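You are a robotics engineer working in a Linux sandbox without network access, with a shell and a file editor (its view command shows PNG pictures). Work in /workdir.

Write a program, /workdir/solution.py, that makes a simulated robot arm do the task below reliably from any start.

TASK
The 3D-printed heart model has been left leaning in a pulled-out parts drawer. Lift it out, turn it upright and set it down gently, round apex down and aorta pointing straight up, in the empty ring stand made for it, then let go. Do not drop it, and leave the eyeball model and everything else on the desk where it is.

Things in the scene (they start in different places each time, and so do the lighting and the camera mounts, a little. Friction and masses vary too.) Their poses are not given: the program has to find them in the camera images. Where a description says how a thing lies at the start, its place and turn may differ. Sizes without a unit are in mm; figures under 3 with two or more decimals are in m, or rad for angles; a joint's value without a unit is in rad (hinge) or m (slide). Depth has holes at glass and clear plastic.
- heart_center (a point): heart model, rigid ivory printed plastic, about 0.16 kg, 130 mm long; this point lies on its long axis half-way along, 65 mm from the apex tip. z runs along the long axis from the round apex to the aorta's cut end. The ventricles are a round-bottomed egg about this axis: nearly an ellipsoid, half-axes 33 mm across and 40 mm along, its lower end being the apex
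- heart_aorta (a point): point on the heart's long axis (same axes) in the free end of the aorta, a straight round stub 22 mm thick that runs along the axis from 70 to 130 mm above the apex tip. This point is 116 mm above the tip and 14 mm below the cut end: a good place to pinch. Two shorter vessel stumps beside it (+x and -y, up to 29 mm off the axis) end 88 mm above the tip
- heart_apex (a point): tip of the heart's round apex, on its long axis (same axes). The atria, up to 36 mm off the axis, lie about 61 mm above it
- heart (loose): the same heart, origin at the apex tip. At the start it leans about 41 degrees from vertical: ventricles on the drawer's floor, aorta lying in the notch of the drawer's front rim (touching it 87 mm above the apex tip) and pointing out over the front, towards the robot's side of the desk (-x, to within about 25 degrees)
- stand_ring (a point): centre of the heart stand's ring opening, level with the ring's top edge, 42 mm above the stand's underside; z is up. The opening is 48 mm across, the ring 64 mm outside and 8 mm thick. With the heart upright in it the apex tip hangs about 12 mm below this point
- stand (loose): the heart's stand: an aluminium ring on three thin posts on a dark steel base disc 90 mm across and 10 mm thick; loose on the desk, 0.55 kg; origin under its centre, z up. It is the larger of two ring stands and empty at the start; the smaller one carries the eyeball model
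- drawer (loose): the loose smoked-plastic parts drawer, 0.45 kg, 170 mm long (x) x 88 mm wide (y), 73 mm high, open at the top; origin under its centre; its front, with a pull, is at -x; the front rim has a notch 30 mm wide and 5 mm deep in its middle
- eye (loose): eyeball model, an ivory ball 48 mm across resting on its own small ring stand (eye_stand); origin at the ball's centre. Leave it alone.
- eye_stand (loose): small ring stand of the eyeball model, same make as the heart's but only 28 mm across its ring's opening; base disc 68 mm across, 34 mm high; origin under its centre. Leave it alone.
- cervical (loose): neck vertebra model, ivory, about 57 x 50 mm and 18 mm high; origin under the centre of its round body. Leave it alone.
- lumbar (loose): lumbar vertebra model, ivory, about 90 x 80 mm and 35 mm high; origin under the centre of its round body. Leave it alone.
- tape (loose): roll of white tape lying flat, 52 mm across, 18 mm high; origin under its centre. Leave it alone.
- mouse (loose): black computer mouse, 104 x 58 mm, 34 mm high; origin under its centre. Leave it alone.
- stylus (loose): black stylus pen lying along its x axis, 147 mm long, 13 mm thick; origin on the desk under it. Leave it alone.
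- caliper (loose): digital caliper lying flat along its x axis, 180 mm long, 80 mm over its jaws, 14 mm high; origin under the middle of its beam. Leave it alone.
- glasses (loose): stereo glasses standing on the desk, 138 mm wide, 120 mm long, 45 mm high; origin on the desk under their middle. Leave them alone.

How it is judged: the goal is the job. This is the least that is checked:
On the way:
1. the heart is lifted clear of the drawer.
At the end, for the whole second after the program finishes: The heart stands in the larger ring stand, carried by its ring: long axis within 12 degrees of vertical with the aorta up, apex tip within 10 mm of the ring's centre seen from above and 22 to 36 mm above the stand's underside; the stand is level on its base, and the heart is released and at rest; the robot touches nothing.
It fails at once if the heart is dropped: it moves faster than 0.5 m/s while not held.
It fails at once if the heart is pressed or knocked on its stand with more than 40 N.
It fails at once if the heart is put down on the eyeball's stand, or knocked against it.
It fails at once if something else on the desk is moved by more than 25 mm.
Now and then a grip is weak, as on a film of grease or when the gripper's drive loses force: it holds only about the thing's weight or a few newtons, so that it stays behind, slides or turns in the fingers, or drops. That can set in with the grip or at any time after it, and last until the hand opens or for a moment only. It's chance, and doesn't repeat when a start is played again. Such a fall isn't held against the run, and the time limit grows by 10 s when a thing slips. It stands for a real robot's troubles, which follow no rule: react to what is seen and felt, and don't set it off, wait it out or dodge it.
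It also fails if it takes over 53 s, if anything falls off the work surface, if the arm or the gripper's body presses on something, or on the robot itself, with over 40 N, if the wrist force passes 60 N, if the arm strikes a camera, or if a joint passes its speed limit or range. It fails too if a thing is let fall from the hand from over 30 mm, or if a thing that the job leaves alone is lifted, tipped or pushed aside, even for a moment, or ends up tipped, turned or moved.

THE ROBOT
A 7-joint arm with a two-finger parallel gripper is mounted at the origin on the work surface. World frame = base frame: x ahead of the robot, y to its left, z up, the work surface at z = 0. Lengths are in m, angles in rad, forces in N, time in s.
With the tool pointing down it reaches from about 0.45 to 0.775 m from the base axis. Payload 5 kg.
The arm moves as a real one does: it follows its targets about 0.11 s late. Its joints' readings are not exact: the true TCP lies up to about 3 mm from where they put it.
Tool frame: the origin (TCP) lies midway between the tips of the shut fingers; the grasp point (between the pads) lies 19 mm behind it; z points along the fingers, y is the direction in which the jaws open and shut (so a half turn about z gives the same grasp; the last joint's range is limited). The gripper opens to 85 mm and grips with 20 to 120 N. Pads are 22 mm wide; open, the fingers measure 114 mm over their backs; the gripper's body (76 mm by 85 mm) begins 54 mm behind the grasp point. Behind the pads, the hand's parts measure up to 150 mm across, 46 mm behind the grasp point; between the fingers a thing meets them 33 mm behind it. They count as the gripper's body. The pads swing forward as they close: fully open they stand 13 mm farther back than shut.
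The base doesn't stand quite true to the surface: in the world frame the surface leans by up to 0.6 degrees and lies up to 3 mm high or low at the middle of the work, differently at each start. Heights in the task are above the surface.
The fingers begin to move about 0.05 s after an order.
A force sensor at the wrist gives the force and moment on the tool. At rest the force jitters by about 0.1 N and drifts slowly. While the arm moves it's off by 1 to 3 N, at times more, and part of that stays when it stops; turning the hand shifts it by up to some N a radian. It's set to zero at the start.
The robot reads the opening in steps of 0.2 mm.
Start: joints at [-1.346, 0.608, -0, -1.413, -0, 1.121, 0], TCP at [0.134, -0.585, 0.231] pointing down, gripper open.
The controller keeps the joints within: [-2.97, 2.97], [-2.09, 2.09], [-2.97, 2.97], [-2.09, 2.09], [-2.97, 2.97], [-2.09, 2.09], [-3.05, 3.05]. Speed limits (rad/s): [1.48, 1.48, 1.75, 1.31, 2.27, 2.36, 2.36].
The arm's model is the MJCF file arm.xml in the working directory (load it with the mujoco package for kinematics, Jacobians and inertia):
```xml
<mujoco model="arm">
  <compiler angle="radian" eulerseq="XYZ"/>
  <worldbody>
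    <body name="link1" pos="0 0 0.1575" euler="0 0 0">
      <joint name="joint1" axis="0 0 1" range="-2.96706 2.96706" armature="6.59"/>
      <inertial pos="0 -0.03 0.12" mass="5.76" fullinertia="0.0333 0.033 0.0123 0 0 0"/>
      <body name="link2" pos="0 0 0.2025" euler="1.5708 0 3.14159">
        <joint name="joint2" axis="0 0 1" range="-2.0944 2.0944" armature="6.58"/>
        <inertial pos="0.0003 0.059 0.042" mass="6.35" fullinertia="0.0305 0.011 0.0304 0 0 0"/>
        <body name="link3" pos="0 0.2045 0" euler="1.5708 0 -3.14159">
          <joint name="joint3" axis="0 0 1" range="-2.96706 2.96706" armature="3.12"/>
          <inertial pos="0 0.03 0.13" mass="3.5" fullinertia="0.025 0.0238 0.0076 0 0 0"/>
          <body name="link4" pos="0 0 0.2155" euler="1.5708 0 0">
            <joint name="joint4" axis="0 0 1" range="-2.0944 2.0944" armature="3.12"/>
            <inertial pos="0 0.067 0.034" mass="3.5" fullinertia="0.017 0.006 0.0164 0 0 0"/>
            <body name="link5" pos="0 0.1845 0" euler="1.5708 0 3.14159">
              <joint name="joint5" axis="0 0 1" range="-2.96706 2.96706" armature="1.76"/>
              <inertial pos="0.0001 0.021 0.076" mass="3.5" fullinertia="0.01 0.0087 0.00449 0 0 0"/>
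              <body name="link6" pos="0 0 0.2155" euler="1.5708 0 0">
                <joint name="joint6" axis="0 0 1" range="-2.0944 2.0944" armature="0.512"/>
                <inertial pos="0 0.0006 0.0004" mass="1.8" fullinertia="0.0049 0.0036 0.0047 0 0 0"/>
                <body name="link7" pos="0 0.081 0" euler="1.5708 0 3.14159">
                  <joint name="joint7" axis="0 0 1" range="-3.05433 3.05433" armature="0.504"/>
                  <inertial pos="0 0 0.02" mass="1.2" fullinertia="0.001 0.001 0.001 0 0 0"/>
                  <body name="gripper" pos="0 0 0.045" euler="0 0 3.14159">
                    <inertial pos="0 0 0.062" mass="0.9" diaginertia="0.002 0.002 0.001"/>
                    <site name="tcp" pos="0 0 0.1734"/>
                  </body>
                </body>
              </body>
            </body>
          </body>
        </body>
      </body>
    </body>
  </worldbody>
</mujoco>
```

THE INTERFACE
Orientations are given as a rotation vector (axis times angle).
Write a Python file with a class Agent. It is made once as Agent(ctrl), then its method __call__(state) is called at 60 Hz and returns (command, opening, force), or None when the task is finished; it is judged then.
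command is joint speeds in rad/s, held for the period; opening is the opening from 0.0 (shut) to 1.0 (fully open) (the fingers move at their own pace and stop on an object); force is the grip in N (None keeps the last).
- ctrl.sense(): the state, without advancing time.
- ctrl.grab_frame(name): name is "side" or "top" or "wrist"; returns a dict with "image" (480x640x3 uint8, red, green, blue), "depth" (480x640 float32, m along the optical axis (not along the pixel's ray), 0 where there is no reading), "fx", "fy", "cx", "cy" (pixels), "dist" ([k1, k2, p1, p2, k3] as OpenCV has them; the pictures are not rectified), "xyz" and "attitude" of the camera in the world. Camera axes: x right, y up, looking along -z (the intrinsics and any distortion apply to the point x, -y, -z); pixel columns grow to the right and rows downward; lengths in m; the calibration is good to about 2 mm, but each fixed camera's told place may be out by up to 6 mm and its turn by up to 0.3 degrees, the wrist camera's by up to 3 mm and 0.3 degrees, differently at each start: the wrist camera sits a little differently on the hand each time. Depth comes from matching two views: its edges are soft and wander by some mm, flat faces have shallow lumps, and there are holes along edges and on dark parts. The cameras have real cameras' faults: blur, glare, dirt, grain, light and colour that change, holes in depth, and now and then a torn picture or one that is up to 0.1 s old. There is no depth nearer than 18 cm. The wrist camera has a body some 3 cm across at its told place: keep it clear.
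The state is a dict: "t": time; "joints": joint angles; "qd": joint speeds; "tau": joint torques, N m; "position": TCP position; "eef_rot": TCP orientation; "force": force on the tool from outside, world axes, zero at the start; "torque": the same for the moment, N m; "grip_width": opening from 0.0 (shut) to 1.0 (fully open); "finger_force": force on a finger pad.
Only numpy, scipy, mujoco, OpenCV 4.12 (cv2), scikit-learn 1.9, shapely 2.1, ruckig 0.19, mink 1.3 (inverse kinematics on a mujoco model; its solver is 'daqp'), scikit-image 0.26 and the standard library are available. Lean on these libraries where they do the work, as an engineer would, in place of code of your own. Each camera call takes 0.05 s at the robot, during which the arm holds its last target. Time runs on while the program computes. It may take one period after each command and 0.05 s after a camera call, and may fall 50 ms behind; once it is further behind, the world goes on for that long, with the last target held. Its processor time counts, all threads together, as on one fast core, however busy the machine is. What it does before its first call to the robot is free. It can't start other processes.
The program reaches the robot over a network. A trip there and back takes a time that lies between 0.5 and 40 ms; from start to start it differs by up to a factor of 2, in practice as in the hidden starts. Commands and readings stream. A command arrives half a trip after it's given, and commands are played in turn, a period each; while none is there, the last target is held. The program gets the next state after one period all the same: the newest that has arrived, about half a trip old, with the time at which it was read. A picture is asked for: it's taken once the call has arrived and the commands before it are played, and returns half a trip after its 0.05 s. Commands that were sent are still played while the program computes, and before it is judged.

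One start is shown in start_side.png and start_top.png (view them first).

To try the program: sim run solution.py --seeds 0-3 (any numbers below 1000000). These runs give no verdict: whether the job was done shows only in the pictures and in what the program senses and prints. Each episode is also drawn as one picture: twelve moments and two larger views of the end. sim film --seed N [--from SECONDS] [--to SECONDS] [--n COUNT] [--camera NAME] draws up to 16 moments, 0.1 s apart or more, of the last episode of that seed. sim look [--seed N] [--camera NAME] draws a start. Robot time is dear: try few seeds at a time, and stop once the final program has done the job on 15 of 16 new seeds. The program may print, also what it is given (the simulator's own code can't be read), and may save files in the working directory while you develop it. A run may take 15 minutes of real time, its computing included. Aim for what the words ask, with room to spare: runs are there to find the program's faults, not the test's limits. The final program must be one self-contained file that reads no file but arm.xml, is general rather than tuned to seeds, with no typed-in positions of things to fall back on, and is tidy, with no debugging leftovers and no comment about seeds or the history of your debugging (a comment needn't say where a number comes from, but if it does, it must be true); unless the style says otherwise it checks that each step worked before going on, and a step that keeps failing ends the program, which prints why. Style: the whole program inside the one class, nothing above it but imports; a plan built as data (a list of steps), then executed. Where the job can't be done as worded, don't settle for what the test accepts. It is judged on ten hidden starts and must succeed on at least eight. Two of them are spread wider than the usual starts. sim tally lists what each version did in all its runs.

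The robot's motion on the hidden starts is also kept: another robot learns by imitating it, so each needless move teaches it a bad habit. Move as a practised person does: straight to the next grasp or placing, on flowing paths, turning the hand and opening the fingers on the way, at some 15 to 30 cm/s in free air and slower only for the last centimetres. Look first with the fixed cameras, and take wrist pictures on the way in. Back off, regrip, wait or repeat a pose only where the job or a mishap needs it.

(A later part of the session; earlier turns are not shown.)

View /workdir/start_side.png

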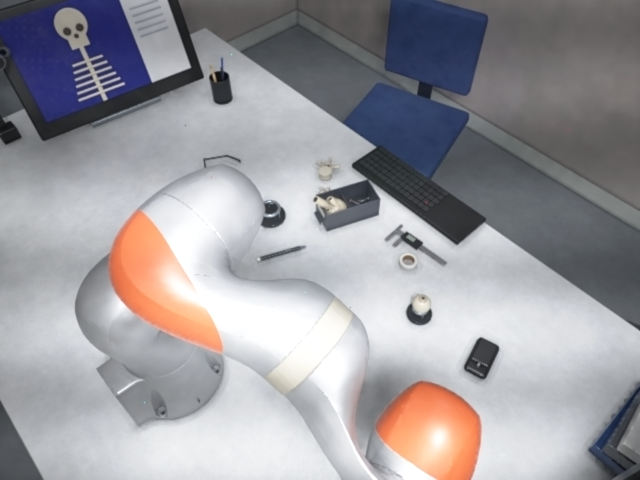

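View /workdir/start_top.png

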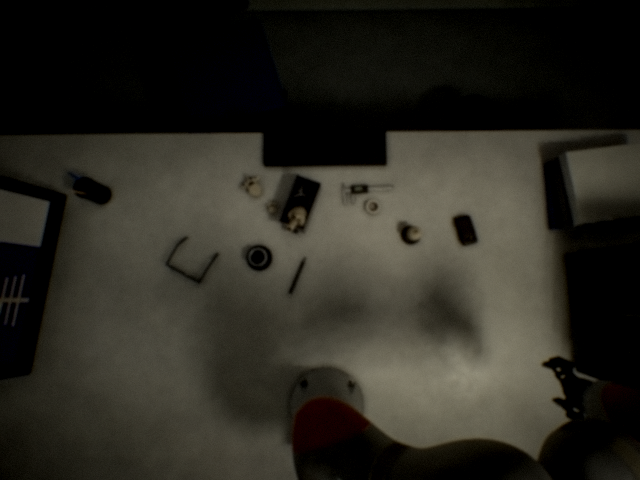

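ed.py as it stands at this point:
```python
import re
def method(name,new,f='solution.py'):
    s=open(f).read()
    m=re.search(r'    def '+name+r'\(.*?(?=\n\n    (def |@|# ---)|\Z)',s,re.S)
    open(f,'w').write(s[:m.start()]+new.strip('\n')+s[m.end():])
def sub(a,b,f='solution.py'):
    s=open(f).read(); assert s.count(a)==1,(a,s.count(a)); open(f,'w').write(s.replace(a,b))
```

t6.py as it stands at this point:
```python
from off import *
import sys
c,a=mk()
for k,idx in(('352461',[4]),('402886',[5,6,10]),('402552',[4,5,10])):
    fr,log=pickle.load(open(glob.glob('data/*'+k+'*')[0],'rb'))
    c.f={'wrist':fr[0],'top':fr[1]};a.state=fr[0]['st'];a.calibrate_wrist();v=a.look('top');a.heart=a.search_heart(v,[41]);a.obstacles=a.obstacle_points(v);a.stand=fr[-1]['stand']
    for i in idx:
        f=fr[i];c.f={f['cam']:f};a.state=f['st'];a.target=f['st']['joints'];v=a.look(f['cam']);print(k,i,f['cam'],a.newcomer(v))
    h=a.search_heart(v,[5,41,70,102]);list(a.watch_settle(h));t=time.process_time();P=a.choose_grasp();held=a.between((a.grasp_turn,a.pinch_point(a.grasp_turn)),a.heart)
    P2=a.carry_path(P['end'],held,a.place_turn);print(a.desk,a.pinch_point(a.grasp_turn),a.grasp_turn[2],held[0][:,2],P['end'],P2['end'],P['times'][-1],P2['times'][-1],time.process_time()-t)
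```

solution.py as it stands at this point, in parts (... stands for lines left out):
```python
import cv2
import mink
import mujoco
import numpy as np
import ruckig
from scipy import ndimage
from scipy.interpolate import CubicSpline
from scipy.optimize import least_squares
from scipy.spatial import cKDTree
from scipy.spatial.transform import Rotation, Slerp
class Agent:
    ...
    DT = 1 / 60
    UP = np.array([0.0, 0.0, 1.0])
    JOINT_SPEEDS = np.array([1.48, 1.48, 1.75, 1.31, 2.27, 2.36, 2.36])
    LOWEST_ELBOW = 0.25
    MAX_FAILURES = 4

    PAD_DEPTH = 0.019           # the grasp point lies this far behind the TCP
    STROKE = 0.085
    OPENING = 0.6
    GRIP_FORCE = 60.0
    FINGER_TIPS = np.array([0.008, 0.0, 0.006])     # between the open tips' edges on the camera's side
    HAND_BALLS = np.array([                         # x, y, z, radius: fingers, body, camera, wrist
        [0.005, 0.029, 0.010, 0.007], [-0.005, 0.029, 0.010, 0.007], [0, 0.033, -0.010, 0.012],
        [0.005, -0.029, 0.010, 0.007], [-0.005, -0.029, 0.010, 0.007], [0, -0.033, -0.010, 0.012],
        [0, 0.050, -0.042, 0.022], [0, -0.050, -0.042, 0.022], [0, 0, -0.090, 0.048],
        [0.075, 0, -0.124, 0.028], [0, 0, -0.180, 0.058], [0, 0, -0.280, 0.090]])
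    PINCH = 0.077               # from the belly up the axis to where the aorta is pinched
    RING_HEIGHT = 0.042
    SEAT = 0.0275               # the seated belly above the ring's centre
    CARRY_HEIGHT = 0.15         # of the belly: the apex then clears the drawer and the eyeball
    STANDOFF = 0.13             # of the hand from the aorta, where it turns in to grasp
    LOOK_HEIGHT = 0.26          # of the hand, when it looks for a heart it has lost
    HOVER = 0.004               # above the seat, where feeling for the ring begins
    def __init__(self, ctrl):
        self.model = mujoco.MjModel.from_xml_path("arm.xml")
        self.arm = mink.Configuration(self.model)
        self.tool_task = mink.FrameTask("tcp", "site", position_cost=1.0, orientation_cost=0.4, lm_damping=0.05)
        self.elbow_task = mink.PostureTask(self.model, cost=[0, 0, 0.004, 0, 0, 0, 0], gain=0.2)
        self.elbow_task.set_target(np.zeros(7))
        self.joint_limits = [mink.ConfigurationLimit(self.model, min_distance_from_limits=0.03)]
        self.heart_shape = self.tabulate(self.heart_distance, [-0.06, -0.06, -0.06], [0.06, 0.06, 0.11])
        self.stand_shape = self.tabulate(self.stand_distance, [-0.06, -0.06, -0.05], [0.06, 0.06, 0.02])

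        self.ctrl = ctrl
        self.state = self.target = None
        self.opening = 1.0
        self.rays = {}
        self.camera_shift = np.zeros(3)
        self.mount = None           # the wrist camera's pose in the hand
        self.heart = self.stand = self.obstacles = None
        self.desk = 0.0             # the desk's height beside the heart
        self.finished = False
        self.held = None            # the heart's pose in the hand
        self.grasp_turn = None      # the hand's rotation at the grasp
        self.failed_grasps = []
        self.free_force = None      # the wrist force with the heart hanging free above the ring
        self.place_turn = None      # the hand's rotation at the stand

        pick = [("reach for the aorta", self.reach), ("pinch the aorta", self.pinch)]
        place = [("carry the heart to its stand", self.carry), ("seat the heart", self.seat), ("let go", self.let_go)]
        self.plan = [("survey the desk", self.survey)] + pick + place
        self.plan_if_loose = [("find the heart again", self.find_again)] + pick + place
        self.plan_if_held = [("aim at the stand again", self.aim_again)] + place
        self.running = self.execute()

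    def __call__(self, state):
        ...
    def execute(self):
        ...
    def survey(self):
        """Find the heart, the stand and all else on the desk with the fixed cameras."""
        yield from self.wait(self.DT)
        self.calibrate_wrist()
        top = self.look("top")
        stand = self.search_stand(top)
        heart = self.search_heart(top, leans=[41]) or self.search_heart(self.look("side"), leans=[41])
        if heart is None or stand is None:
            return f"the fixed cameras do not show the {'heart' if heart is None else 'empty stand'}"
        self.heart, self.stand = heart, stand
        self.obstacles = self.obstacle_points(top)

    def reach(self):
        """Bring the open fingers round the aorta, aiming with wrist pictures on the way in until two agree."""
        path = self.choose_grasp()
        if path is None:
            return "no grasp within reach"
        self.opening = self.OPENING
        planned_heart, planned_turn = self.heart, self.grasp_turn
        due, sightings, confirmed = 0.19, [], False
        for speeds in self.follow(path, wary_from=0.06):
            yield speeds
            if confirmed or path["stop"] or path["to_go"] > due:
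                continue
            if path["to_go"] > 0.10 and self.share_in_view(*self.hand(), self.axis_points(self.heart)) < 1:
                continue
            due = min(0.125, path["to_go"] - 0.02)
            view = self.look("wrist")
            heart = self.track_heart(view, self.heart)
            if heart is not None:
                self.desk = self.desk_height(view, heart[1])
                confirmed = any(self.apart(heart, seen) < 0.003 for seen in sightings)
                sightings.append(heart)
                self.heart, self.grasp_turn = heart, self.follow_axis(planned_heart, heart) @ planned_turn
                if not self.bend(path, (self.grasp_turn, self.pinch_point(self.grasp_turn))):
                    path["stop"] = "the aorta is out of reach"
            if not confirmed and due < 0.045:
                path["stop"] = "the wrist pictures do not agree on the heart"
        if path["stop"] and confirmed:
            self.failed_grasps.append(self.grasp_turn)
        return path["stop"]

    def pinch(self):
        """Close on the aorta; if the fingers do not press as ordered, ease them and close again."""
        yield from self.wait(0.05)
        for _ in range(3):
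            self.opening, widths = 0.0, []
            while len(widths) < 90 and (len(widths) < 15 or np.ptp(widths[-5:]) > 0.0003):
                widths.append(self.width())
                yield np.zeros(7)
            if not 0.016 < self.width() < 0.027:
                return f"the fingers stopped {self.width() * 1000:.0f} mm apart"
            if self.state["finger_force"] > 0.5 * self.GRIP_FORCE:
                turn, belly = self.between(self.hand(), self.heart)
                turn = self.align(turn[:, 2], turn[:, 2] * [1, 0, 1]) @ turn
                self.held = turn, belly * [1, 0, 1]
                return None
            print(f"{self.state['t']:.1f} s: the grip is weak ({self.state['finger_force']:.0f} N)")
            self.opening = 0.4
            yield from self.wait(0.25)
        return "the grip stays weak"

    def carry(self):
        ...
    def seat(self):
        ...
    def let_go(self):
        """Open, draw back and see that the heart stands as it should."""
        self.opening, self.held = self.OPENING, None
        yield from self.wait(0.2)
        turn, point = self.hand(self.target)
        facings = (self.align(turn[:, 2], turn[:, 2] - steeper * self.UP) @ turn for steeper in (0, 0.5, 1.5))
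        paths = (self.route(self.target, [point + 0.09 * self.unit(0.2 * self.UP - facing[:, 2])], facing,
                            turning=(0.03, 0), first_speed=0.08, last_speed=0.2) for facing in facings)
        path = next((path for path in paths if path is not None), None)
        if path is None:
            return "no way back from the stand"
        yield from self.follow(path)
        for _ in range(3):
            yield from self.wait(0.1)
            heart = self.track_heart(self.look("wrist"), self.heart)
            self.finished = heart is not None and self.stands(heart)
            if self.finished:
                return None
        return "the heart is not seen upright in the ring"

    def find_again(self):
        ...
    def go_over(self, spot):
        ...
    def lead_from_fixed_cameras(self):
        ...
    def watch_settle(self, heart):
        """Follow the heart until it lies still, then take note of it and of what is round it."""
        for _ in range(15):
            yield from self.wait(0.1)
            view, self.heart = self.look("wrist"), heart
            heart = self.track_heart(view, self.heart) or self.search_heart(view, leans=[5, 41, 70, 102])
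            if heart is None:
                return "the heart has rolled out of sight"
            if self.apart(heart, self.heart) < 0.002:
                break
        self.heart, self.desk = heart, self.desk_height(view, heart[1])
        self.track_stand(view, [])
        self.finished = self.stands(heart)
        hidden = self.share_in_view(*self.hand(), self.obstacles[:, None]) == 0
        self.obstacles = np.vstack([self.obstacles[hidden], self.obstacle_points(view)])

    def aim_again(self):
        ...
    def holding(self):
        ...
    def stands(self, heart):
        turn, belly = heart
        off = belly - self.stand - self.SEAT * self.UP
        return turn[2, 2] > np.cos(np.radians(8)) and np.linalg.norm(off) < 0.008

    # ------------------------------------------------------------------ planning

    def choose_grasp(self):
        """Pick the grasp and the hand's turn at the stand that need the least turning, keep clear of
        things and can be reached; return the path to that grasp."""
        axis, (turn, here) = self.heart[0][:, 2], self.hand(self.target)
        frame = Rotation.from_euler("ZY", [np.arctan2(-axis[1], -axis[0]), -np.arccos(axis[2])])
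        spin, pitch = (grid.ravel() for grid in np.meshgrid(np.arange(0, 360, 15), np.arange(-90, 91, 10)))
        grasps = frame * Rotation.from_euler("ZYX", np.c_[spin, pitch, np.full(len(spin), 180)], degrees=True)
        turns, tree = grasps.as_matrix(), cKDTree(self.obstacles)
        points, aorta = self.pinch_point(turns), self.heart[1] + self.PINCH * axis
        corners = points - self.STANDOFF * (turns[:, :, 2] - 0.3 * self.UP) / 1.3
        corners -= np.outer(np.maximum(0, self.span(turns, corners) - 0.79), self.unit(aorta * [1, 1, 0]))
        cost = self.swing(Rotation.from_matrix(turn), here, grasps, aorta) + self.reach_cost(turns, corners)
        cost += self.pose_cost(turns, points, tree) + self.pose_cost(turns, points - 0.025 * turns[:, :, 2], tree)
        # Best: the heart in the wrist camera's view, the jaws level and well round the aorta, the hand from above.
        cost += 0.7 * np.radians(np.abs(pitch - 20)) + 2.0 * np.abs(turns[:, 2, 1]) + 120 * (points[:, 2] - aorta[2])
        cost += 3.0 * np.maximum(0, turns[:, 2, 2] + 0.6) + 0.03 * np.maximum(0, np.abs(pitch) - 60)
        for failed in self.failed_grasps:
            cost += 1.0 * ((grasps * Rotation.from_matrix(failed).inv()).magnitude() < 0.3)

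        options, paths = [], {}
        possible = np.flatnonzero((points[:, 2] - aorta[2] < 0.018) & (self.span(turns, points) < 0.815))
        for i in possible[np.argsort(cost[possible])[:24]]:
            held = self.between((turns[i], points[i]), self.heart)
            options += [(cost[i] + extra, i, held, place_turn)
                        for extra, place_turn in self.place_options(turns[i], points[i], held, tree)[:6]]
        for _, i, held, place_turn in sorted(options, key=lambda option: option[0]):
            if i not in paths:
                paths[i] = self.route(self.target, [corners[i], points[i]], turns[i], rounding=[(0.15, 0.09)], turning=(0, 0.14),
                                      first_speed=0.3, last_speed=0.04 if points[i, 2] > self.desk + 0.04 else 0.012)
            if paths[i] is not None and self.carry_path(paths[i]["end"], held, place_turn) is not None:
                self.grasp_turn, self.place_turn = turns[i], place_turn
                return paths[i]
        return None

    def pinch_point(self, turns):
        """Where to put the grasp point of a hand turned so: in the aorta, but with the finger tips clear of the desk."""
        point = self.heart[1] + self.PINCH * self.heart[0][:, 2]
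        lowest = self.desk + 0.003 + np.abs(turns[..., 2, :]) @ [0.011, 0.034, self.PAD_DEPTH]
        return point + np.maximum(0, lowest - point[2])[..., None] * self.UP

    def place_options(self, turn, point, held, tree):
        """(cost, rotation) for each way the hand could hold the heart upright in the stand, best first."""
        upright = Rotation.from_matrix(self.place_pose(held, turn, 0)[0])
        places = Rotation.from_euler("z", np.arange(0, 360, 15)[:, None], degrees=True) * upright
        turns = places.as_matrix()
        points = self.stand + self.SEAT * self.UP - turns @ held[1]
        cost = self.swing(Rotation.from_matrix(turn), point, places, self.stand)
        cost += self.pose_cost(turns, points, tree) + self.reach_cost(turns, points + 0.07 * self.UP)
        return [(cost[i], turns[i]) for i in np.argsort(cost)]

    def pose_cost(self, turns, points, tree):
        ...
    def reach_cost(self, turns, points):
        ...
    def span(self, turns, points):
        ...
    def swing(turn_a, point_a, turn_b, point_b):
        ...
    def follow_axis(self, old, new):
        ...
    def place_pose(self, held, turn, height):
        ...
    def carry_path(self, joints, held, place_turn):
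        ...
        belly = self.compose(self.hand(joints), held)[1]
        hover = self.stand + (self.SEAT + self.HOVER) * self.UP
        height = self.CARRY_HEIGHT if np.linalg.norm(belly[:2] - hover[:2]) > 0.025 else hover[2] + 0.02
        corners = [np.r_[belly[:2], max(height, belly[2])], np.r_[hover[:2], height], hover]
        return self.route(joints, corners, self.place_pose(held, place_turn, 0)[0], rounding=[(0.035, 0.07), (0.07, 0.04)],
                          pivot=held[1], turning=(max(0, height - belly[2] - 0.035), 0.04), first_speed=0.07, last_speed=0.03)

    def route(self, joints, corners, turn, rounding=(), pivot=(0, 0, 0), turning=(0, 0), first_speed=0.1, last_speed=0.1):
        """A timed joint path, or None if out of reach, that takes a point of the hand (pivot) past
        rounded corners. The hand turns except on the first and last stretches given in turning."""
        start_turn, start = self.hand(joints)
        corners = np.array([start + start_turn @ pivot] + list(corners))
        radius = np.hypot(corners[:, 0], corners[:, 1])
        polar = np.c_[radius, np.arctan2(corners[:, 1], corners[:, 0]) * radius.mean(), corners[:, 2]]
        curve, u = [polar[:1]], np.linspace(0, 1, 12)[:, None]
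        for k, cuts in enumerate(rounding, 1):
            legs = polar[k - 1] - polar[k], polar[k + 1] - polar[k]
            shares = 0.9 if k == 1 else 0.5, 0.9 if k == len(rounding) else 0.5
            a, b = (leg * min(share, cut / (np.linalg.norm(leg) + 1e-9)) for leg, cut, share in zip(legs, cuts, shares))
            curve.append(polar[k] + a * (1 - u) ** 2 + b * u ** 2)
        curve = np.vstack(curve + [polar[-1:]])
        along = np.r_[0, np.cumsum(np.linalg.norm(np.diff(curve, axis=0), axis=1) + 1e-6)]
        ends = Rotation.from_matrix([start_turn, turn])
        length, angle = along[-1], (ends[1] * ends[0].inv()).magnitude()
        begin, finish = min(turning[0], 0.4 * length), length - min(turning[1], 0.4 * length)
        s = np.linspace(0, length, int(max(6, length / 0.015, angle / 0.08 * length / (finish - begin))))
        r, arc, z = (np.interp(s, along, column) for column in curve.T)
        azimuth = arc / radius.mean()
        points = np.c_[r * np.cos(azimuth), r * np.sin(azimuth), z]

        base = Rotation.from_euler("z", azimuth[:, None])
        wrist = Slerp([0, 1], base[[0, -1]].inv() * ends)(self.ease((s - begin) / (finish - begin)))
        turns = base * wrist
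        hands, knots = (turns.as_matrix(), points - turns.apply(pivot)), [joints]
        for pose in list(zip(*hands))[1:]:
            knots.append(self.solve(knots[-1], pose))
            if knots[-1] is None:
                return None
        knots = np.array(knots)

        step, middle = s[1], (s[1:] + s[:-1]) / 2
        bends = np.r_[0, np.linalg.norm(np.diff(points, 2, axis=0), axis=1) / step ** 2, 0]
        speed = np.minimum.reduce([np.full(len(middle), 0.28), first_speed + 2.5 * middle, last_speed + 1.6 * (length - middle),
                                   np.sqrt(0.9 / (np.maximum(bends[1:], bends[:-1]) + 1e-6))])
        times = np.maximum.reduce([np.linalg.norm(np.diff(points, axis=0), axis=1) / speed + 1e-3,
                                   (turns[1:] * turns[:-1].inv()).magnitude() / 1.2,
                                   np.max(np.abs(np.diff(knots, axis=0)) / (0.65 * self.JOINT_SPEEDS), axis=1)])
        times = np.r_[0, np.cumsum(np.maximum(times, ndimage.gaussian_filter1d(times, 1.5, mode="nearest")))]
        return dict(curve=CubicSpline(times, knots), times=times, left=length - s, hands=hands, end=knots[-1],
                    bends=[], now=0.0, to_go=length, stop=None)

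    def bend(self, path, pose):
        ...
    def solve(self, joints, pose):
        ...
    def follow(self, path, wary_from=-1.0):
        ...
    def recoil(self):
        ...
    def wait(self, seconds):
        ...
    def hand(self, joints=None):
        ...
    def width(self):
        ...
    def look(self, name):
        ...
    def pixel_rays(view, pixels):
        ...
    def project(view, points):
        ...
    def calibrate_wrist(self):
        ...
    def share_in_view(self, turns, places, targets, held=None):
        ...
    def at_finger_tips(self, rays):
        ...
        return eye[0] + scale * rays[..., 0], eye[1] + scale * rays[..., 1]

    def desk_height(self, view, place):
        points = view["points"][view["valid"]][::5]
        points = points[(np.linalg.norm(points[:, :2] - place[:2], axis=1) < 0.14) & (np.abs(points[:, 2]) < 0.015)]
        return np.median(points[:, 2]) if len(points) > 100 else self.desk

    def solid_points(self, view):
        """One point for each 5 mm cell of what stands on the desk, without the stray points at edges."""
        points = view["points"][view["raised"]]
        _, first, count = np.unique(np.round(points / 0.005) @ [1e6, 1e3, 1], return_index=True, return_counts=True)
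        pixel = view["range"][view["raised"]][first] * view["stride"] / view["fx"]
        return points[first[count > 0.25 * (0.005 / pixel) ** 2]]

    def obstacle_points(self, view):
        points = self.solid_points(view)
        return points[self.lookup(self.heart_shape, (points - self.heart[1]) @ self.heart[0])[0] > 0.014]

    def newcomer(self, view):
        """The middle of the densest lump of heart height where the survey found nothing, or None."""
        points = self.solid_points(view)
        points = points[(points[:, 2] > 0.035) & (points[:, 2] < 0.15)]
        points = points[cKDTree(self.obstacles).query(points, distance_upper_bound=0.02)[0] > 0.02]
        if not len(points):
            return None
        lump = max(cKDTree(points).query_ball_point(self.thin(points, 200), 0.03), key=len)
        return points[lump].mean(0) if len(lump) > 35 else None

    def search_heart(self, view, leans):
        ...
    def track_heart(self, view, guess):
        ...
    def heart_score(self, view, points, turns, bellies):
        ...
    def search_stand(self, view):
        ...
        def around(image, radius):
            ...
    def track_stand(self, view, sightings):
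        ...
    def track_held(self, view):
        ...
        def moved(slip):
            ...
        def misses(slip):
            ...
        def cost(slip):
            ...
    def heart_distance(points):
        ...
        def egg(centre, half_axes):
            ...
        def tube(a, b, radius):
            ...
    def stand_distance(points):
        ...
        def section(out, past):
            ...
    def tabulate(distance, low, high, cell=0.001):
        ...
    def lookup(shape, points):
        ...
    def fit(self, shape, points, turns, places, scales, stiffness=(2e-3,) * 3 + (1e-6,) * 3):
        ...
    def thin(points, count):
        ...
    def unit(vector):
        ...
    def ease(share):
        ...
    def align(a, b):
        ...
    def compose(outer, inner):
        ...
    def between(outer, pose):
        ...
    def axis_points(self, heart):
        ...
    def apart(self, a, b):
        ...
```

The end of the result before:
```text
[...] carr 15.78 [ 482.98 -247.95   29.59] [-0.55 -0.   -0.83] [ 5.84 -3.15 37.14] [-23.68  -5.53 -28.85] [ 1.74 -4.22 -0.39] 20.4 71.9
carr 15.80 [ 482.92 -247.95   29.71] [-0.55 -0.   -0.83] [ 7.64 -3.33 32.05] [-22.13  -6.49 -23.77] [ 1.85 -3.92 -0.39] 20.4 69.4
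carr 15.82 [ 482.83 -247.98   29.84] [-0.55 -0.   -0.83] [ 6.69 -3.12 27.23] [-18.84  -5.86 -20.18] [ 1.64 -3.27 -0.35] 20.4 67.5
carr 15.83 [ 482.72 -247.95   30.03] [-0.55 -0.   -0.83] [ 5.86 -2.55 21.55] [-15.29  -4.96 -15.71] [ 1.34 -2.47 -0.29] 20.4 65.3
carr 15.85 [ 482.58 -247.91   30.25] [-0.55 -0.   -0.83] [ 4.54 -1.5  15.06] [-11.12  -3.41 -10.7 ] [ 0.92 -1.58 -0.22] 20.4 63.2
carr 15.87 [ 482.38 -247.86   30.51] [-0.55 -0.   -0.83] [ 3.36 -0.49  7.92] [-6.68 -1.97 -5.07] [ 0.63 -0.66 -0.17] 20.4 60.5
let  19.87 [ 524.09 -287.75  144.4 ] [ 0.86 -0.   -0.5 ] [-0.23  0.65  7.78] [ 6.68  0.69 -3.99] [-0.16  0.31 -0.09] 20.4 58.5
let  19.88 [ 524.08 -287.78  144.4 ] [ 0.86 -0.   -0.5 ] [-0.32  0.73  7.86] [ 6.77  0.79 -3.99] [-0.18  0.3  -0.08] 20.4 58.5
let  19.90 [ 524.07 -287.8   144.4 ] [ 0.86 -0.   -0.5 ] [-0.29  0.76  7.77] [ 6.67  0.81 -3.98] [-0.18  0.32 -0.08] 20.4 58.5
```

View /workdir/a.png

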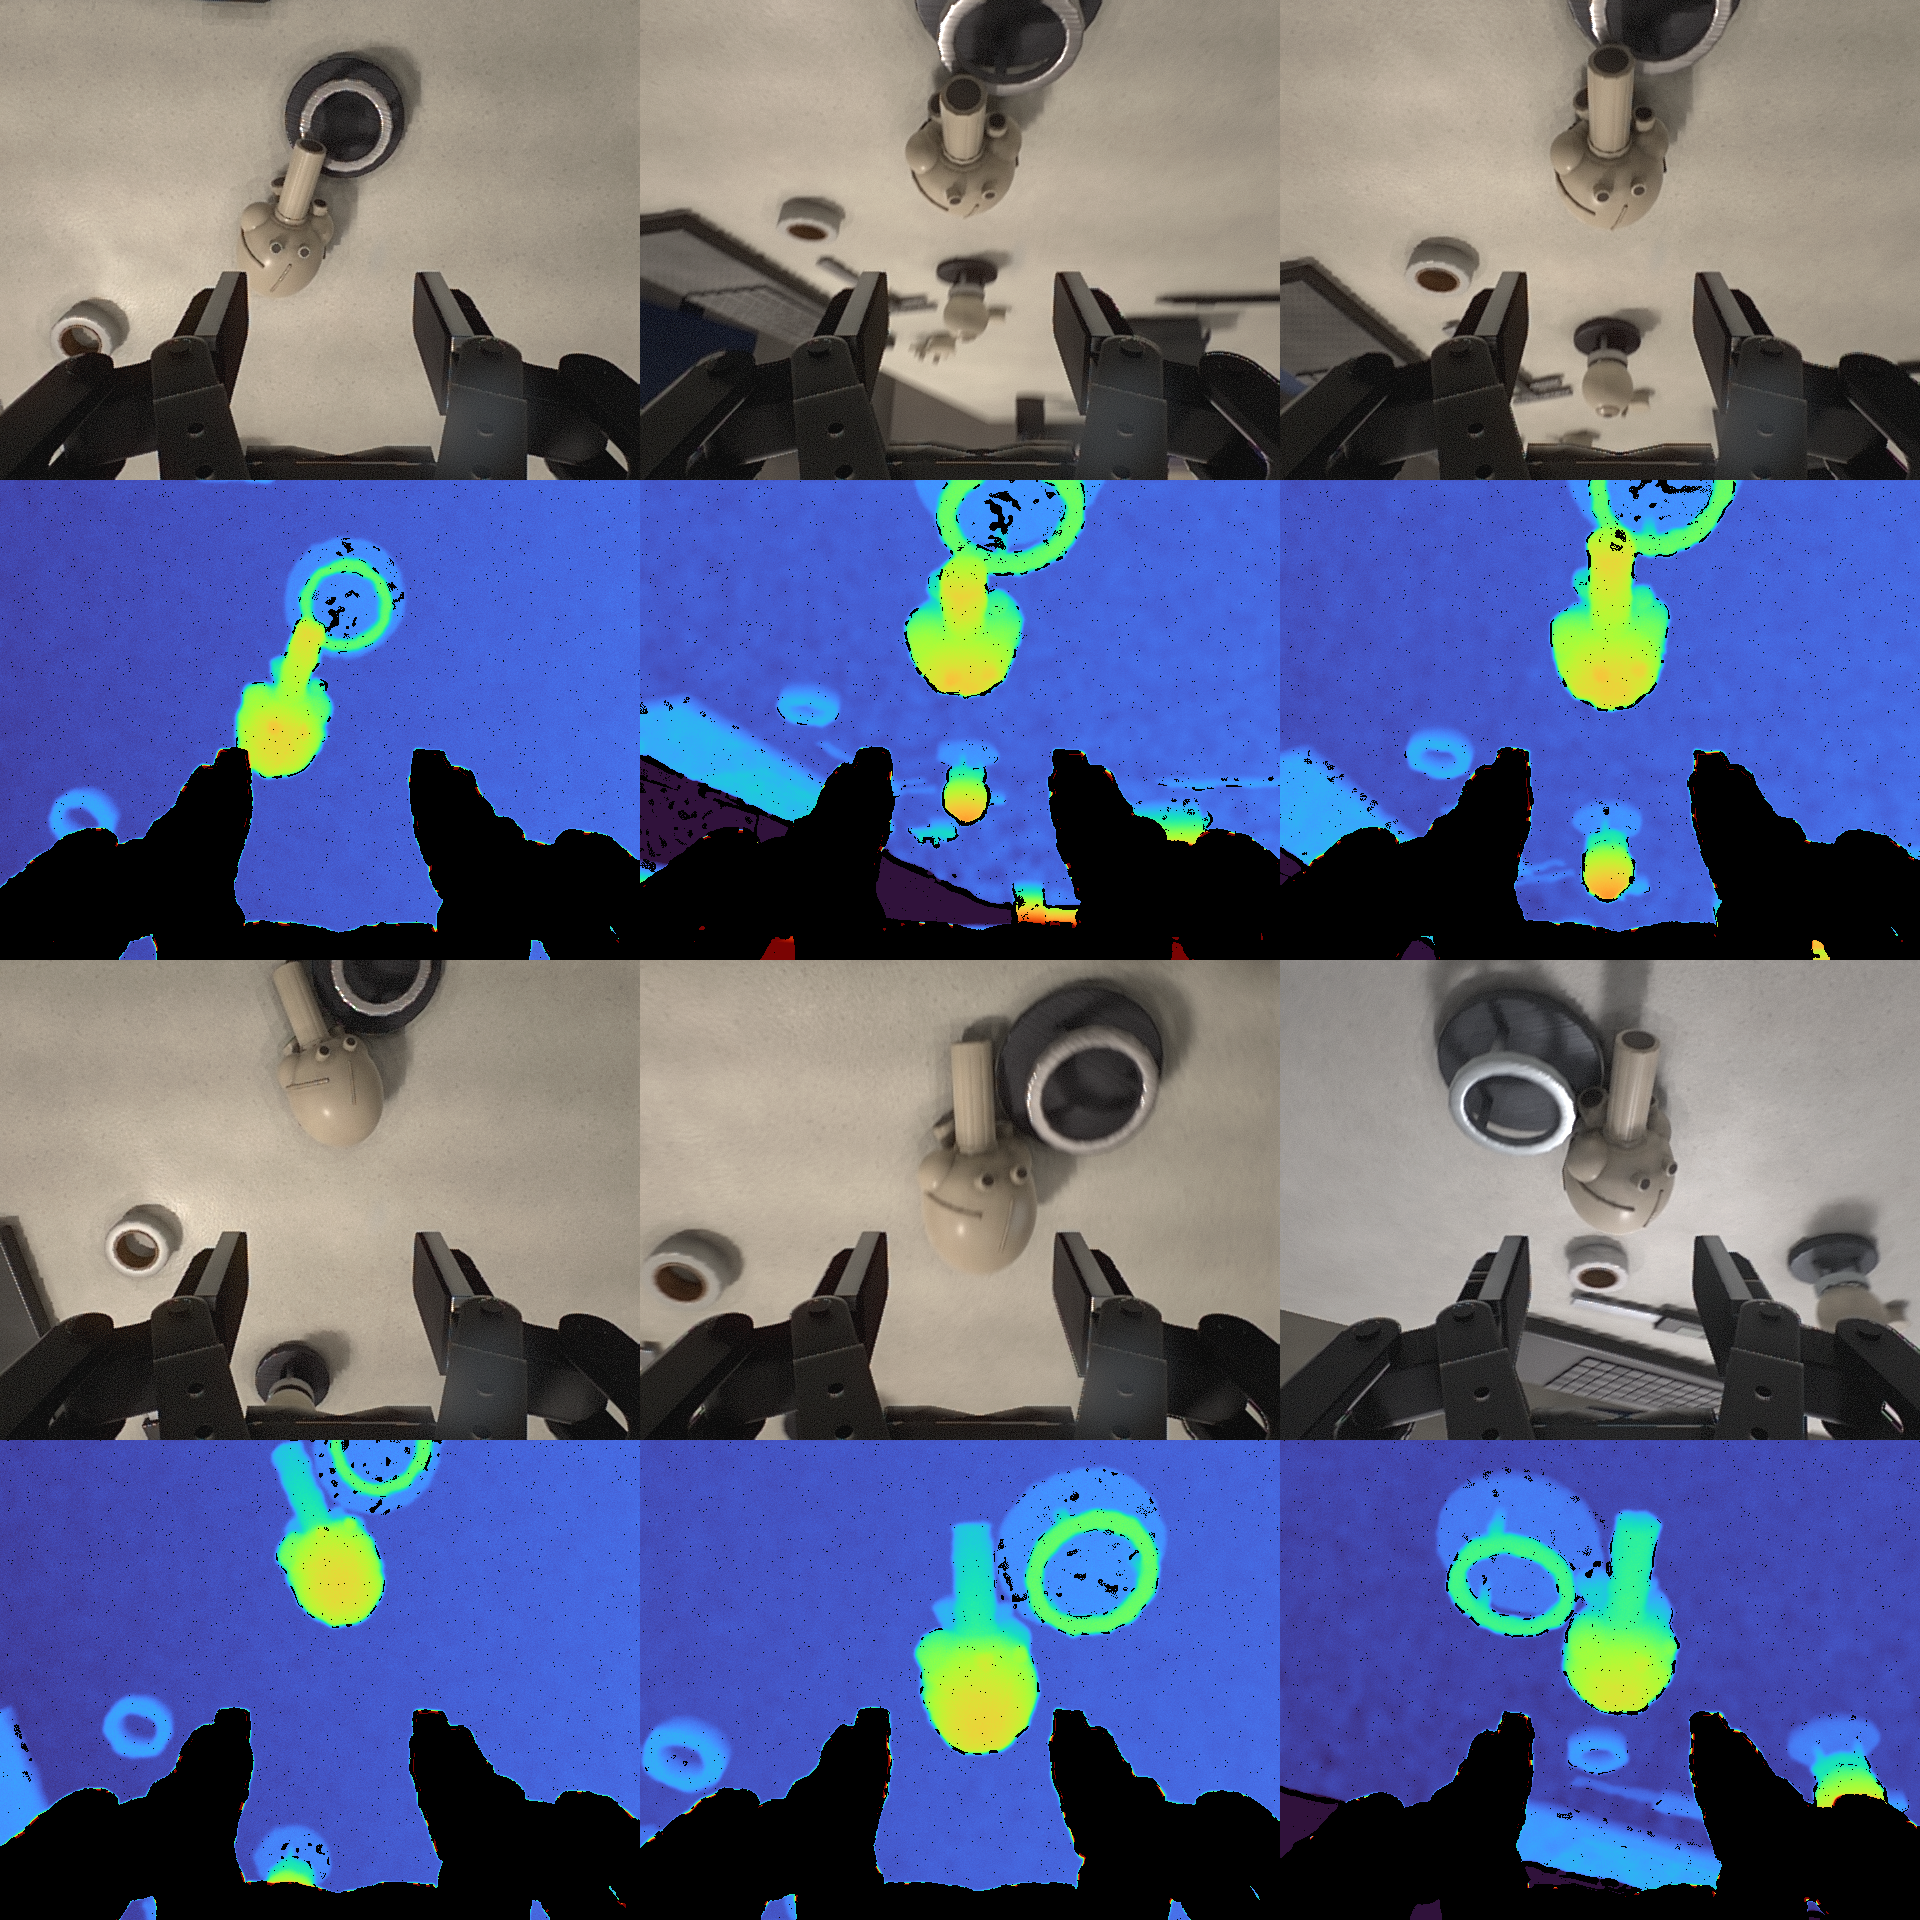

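```bash
cd /workdir; cat > e11.py <<'E'
from ed import *
import re
s=open('solution.py').read()
s=re.sub(r'        \[0.005, 0.029.*?\[0, 0, -0.090','''        [0.005, 0.023, 0.011, 0.007], [-0.005, 0.023, 0.011, 0.007], [0, 0.027, -0.008, 0.011],
        [0.005, -0.023, 0.011, 0.007], [-0.005, -0.023, 0.011, 0.007], [0, -0.027, -0.008, 0.011],
        [0, 0.046, -0.042, 0.022], [0, -0.046, -0.042, 0.022], [0, 0, -0.090''',s,flags=re.S)
open('solution.py','w').write(s)
sub('''    OPENING = 0.6
''','''    WIDE, NARROW = 0.6, 0.46    # openings: to see between the fingers, and to slip round the aorta
''')
s=open('solution.py').read().replace('self.OPENING','self.WIDE');open('solution.py','w').write(s)
sub('''            self.opening = 0.4
''','''            self.opening = self.NARROW
''')
sub('''                sightings.append(heart)
''','''                self.opening = self.NARROW if confirmed else self.WIDE
                sightings.append(heart)
''')
sub("self.pinch_point(self.grasp_turn))","self.pinch_point(self.grasp_turn, self.grasp_rise))")
sub('''        self.failed_grasps = []
''','''        self.grasp_rise = 0.0       # of the grasp point above the aorta's axis
        self.failed_grasps = []
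''')
method('pinch_point','''
    def pinch_point(self, turns, rise):
        """Where to put the grasp point of a hand turned so: over the aorta's axis by at least the
        given rise, and with the finger tips clear of the desk."""
        point = self.heart[1] + self.PINCH * self.heart[0][:, 2]
        lowest = self.desk + 0.003 + np.abs(turns[..., 2, :]) @ [0.011, 0.028, self.PAD_DEPTH]
        return point + np.maximum(rise, lowest - point[2])[..., None] * self.UP
''')
method('choose_grasp','''
    def choose_grasp(self):
        """Pick the grasp and the hand's turn at the stand that need the least turning, keep clear of
        things and can be reached; return the path to that grasp."""
        axis, (turn, here) = self.heart[0][:, 2], self.hand(self.target)
        aorta, tree = self.heart[1] + self.PINCH * axis, cKDTree(self.obstacles)
        low = aorta[2] < self.desk + 0.07
        spin, pitch, rise = (grid.ravel() for grid in np.meshgrid(
            np.arange(0, 360, 15), np.arange(-90, 91, 10), [0, 0.006, 0.012] if low else [0]))
        frame = Rotation.from_euler("ZY", [np.arctan2(-axis[1], -axis[0]), -np.arccos(axis[2])])
        grasps = frame * Rotation.from_euler("ZYX", np.c_[spin, pitch, np.full(len(spin), 180)], degrees=True)
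        turns = grasps.as_matrix()
        points = self.pinch_point(turns, rise)
        backs = (0.3 * self.UP - turns[:, :, 2]) / 1.3
        corners = points + self.STANDOFF * backs
        corners -= np.outer(np.maximum(0, self.span(turns, corners) - 0.79), self.unit(aorta * [1, 1, 0]))

        cost = self.swing(Rotation.from_matrix(turn), here, grasps, aorta)
        cost += self.reach_cost(turns, corners) + 2 * self.reach_cost(turns, points)
        cost += np.max([self.crowding_cost(turns, points + back * backs, tree) for back in (0, 0.012, 0.025, 0.04, 0.06)], axis=0)
        # Best: the heart in the wrist camera's view, the jaws level and well round the aorta, the hand from above.
        cost += 0.012 * np.abs(pitch - 20) + 0.03 * np.maximum(0, np.abs(pitch) - 60)
        cost += 2.0 * np.abs(turns[:, 2, 1]) + 120 * (points[:, 2] - aorta[2]) + 3.0 * np.maximum(0, turns[:, 2, 2] + 0.6)
        for failed in self.failed_grasps:
            cost += (grasps * Rotation.from_matrix(failed).inv()).magnitude() < 0.3

        options, paths = [], {}
        possible = np.flatnonzero((points[:, 2] - aorta[2] < 0.018) & (np.abs(self.span(turns, points) - 0.617) < 0.198))
        for i in possible[np.argsort(cost[possible])[:40 if low else 16]]:
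            held = self.between((turns[i], points[i]), self.heart)
            options += [(cost[i] + extra, i, held, place_turn)
                        for extra, place_turn in self.place_options(turns[i], points[i], held, tree)[:6]]
        for _, i, held, place_turn in sorted(options, key=lambda option: option[0]):
            if i not in paths:
                paths[i] = self.route(self.target, [corners[i], points[i]], turns[i], rounding=[(0.15, 0.09)], turning=(0, 0.14),
                                      first_speed=0.3, last_speed=0.012 if low else 0.04, slowing=1.0 if low else 1.6)
            if paths[i] is not None and self.carry_path(paths[i]["end"], held, place_turn) is not None:
                self.grasp_turn, self.grasp_rise, self.place_turn = turns[i], rise[i], place_turn
                return paths[i]
        return None
''')
method('pose_cost','''
    def crowding_cost(self, turns, points, tree):
        """Penalty for hand poses that come near things or the desk."""
        centres = np.einsum("kij,bj->kbi", turns, self.HAND_BALLS[:, :3]) + points[:, None]
        room = np.minimum(tree.query(centres, distance_upper_bound=0.1)[0], centres[..., 2] - self.desk) - self.HAND_BALLS[:, 3]
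        return 300 * np.maximum(0, 0.003 - room).max(1)
''')
sub("cost += self.pose_cost(turns, points, tree) + self.reach_cost(turns, points + 0.07 * self.UP)","cost += self.crowding_cost(turns, points, tree) + self.reach_cost(turns, points) + self.reach_cost(turns, points + 0.07 * self.UP)")
sub("turning=(0, 0), first_speed=0.1, last_speed=0.1):","turning=(0, 0),\n              first_speed=0.1, last_speed=0.1, slowing=1.6):")
sub("last_speed + 1.6 *","last_speed + slowing *")
method('solid_points','''
    def solid_points(self, view, floor):
        """One point for each 5 mm cell of what rises above a height, without the stray points at edges."""
        above = view["valid"] & (view["points"][..., 2] > floor) & (view["points"][..., 2] < 0.19)
        points = view["points"][above]
        _, first, count = np.unique(np.round(points / 0.005) @ [1e6, 1e3, 1], return_index=True, return_counts=True)
        pixel = view["range"][above][first] * view["stride"] / view["fx"]
        return points[first[count > 0.25 * (0.005 / pixel) ** 2]]
''')
method('obstacle_points','''
    def obstacle_points(self, view, noise):
        """What a view shows besides the desk and the heart, given how far its points may stray."""
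        points = self.solid_points(view, self.desk + noise)
        return points[self.lookup(self.heart_shape, (points - self.heart[1]) @ self.heart[0])[0] > noise]
''')
sub("self.obstacle_points(top)","self.obstacle_points(top, 0.014)")
sub("self.obstacle_points(view)])","self.obstacle_points(view, 0.006)])")
sub('''        points = self.solid_points(view)
        points = points[(points[:, 2] > 0.035) & (points[:, 2] < 0.15)]
''','''        points = self.solid_points(view, 0.035)
''')
sub('''        yield from self.wait(0.05)
        for _ in range(3):
''','''        yield from self.wait(0.05)
        rest = self.state["force"][2]
        for _ in range(3):
''')
sub('''(len(widths) < 15 or np.ptp''','''(len(widths) < 13 or np.ptp''')
sub('''                widths.append(self.width())
                yield np.zeros(7)
''','''                widths.append(self.width())
                # The pads swing forward as they close: give way if they press on something below.
                turn, point = self.hand(self.target)
                rise = np.clip(0.002 * (self.state["force"][2] - rest - 6), 0, 0.02) * self.DT
                joints = self.solve(self.target, (turn, point + rise * self.UP)) if rise else None
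                yield np.zeros(7) if joints is None else (joints - self.target) / self.DT
''')
E
python e11.py; sed -i 's/a.pinch_point(a.grasp_turn)/a.pinch_point(a.grasp_turn,a.grasp_rise)/g; s/a.obstacle_points(v)/a.obstacle_points(v,.014)/' t6.py t7.py off.py; sed -i "s/('402552',\[4,5,10\]))/('402552',[4,5,10]),('698007',[5]),('698007',[13]),('698045',[5]),('698120',[6]))/; s/;held=a.between/\n    if P is None: print('NONE');continue\n    print('crowd',a.crowding_cost(a.grasp_turn[None],a.pinch_point(a.grasp_turn,a.grasp_rise)[None],solution.cKDTree(a.obstacles)),a.grasp_rise);held=a.between/" t6.py; export OMP_NUM_THREADS=1; python t6.py; python t7.py | grep -v none
```

```text
352461 4 wrist [ 0.5397 -0.1005  0.0755]
crowd [0.] 0
0.002999540863542982 [ 0.4889 -0.0978  0.0999] [ 0.1852  0.     -0.9827] [-0.5    0.    -0.866] [-0.3719  0.5884  0.196  -1.9882 -0.2115  0.3967  0.0412] [-0.415   1.0886  0.127  -0.9    -0.1093  1.6825  0.0246] 1.3763733099319642 2.8388561704808244 0.04742012200000012
402886 5 wrist [ 0.6125 -0.263   0.0539]
402886 6 top [ 0.6282 -0.2621  0.0571]
402886 10 wrist [ 0.625  -0.2531  0.0571]
crowd [0.] 0.0
-0.0011726203498246823 [ 0.6778 -0.3246  0.0294] [ 0.259  0.25  -0.933] [-1. -0. -0.] [-0.6709  1.4025  0.3756 -0.5637 -0.0332  1.3385 -2.7298] [ 0.6711  1.5852 -1.02   -1.6166 -0.7116  0.7282 -0.669 ] 3.196291836155849 3.950760492728184 0.09699019199999981
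402552 4 wrist [ 0.4832 -0.2365  0.0501]
402552 5 top [ 0.4773 -0.203   0.0574]
402552 10 wrist [ 0.4691 -0.2251  0.0588]
crowd [0.] 0.0
0.00012728534761602406 [ 0.4481 -0.282   0.0232] [-0.8108  0.     -0.5853] [ 0.766   0.     -0.6428] [-0.989   1.2043  0.1087 -1.3164  0.6536  1.3228  0.5638] [ 0.1232  1.0495 -0.5407 -1.3302 -0.481   1.008   1.9845] 3.688712505805188 3.1366587229272502 0.08109155000000001
698007 5 wrist [ 0.5367 -0.2912  0.0569]
crowd [0.981] 0.0
0.0028841222871652528 [ 0.5206 -0.3369  0.0546] [-0.7159  0.     -0.6982] [ 0.5    0.    -0.866] [-0.8592  1.2135  0.0096 -1.0534  0.6595  1.4055  0.7298] [-0.0585  0.8094 -0.5021 -1.5684 -0.2339  0.7858  1.6295] 3.276142459231851 2.6435727270444125 0.107959798
698007 13 wrist [ 0.5322 -0.2905  0.0623]
crowd [2.7261] 0.0
0.0028964165662638264 [ 0.5504 -0.3556  0.027 ] [-0.2437  0.     -0.9699] [ 1.  0. -0.] [-0.6206  1.1438 -0.0418 -1.0557  0.2164  1.1413  0.594 ] [ 0.6196  1.6126 -1.0648 -1.6735 -0.5953  0.701   2.4041] 3.33939727702613 3.2926430409268805 0.11777285500000012
698045 5 wrist [ 0.5528 -0.2248  0.0555]
crowd [0.] 0.006
-0.0018168669437646223 [ 0.4771 -0.2492  0.0323] [-0.8017  0.     -0.5978] [ 0.6428  0.     -0.766 ] [-1.1062  1.0161  0.2409 -1.9078  1.458   0.7234  0.3111] [-0.0989  1.1106 -0.4028 -1.0049 -0.1441  1.5527  2.3331] 3.848973322764662 3.152954364559633 0.08994660600000026
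698120 6 wrist [0.453  0.2746 0.0922]
crowd [0.] 0
-0.00034971970730413027 [0.3738 0.3015 0.0896] [ 0.2089  0.     -0.9779] [-0.866  0.    -0.5  ] [ 0.681   0.6116  0.128  -1.9837 -0.5473  0.5092  1.534 ] [-0.2719  1.152   0.2951 -1.1066  0.3871  1.7244  0.6601] 1.4372887531166378 2.8357515078362288 0.0390088249999998
start 0 (array([10, 20, 30, 40, 50]), array([ 2, 76, 28, 27, 17])) 0.036933056000000075 [6.0362 5.6029] [4.0095 3.2469] [[0.223  0.2178 0.     0.4177]
 [0.429  0.327  0.     0.9662]
 [0.5382 0.4086 0.1698 1.3079]]
lying 12 (array([-90, -80, -70, -60, -50,  50,  60,  70,  80,  90]), array([23, 11,  9, 10,  6, 37,  7,  9, 11, 15])) 0.18429223899999947 [4.475  5.2443] [3.7675 3.8671] [[0.1983 0.3712 0.     1.371 ]
 [0.7138 1.1312 0.2511 2.0347]
 [0.9504 1.3037 0.2511 2.8958]]
```

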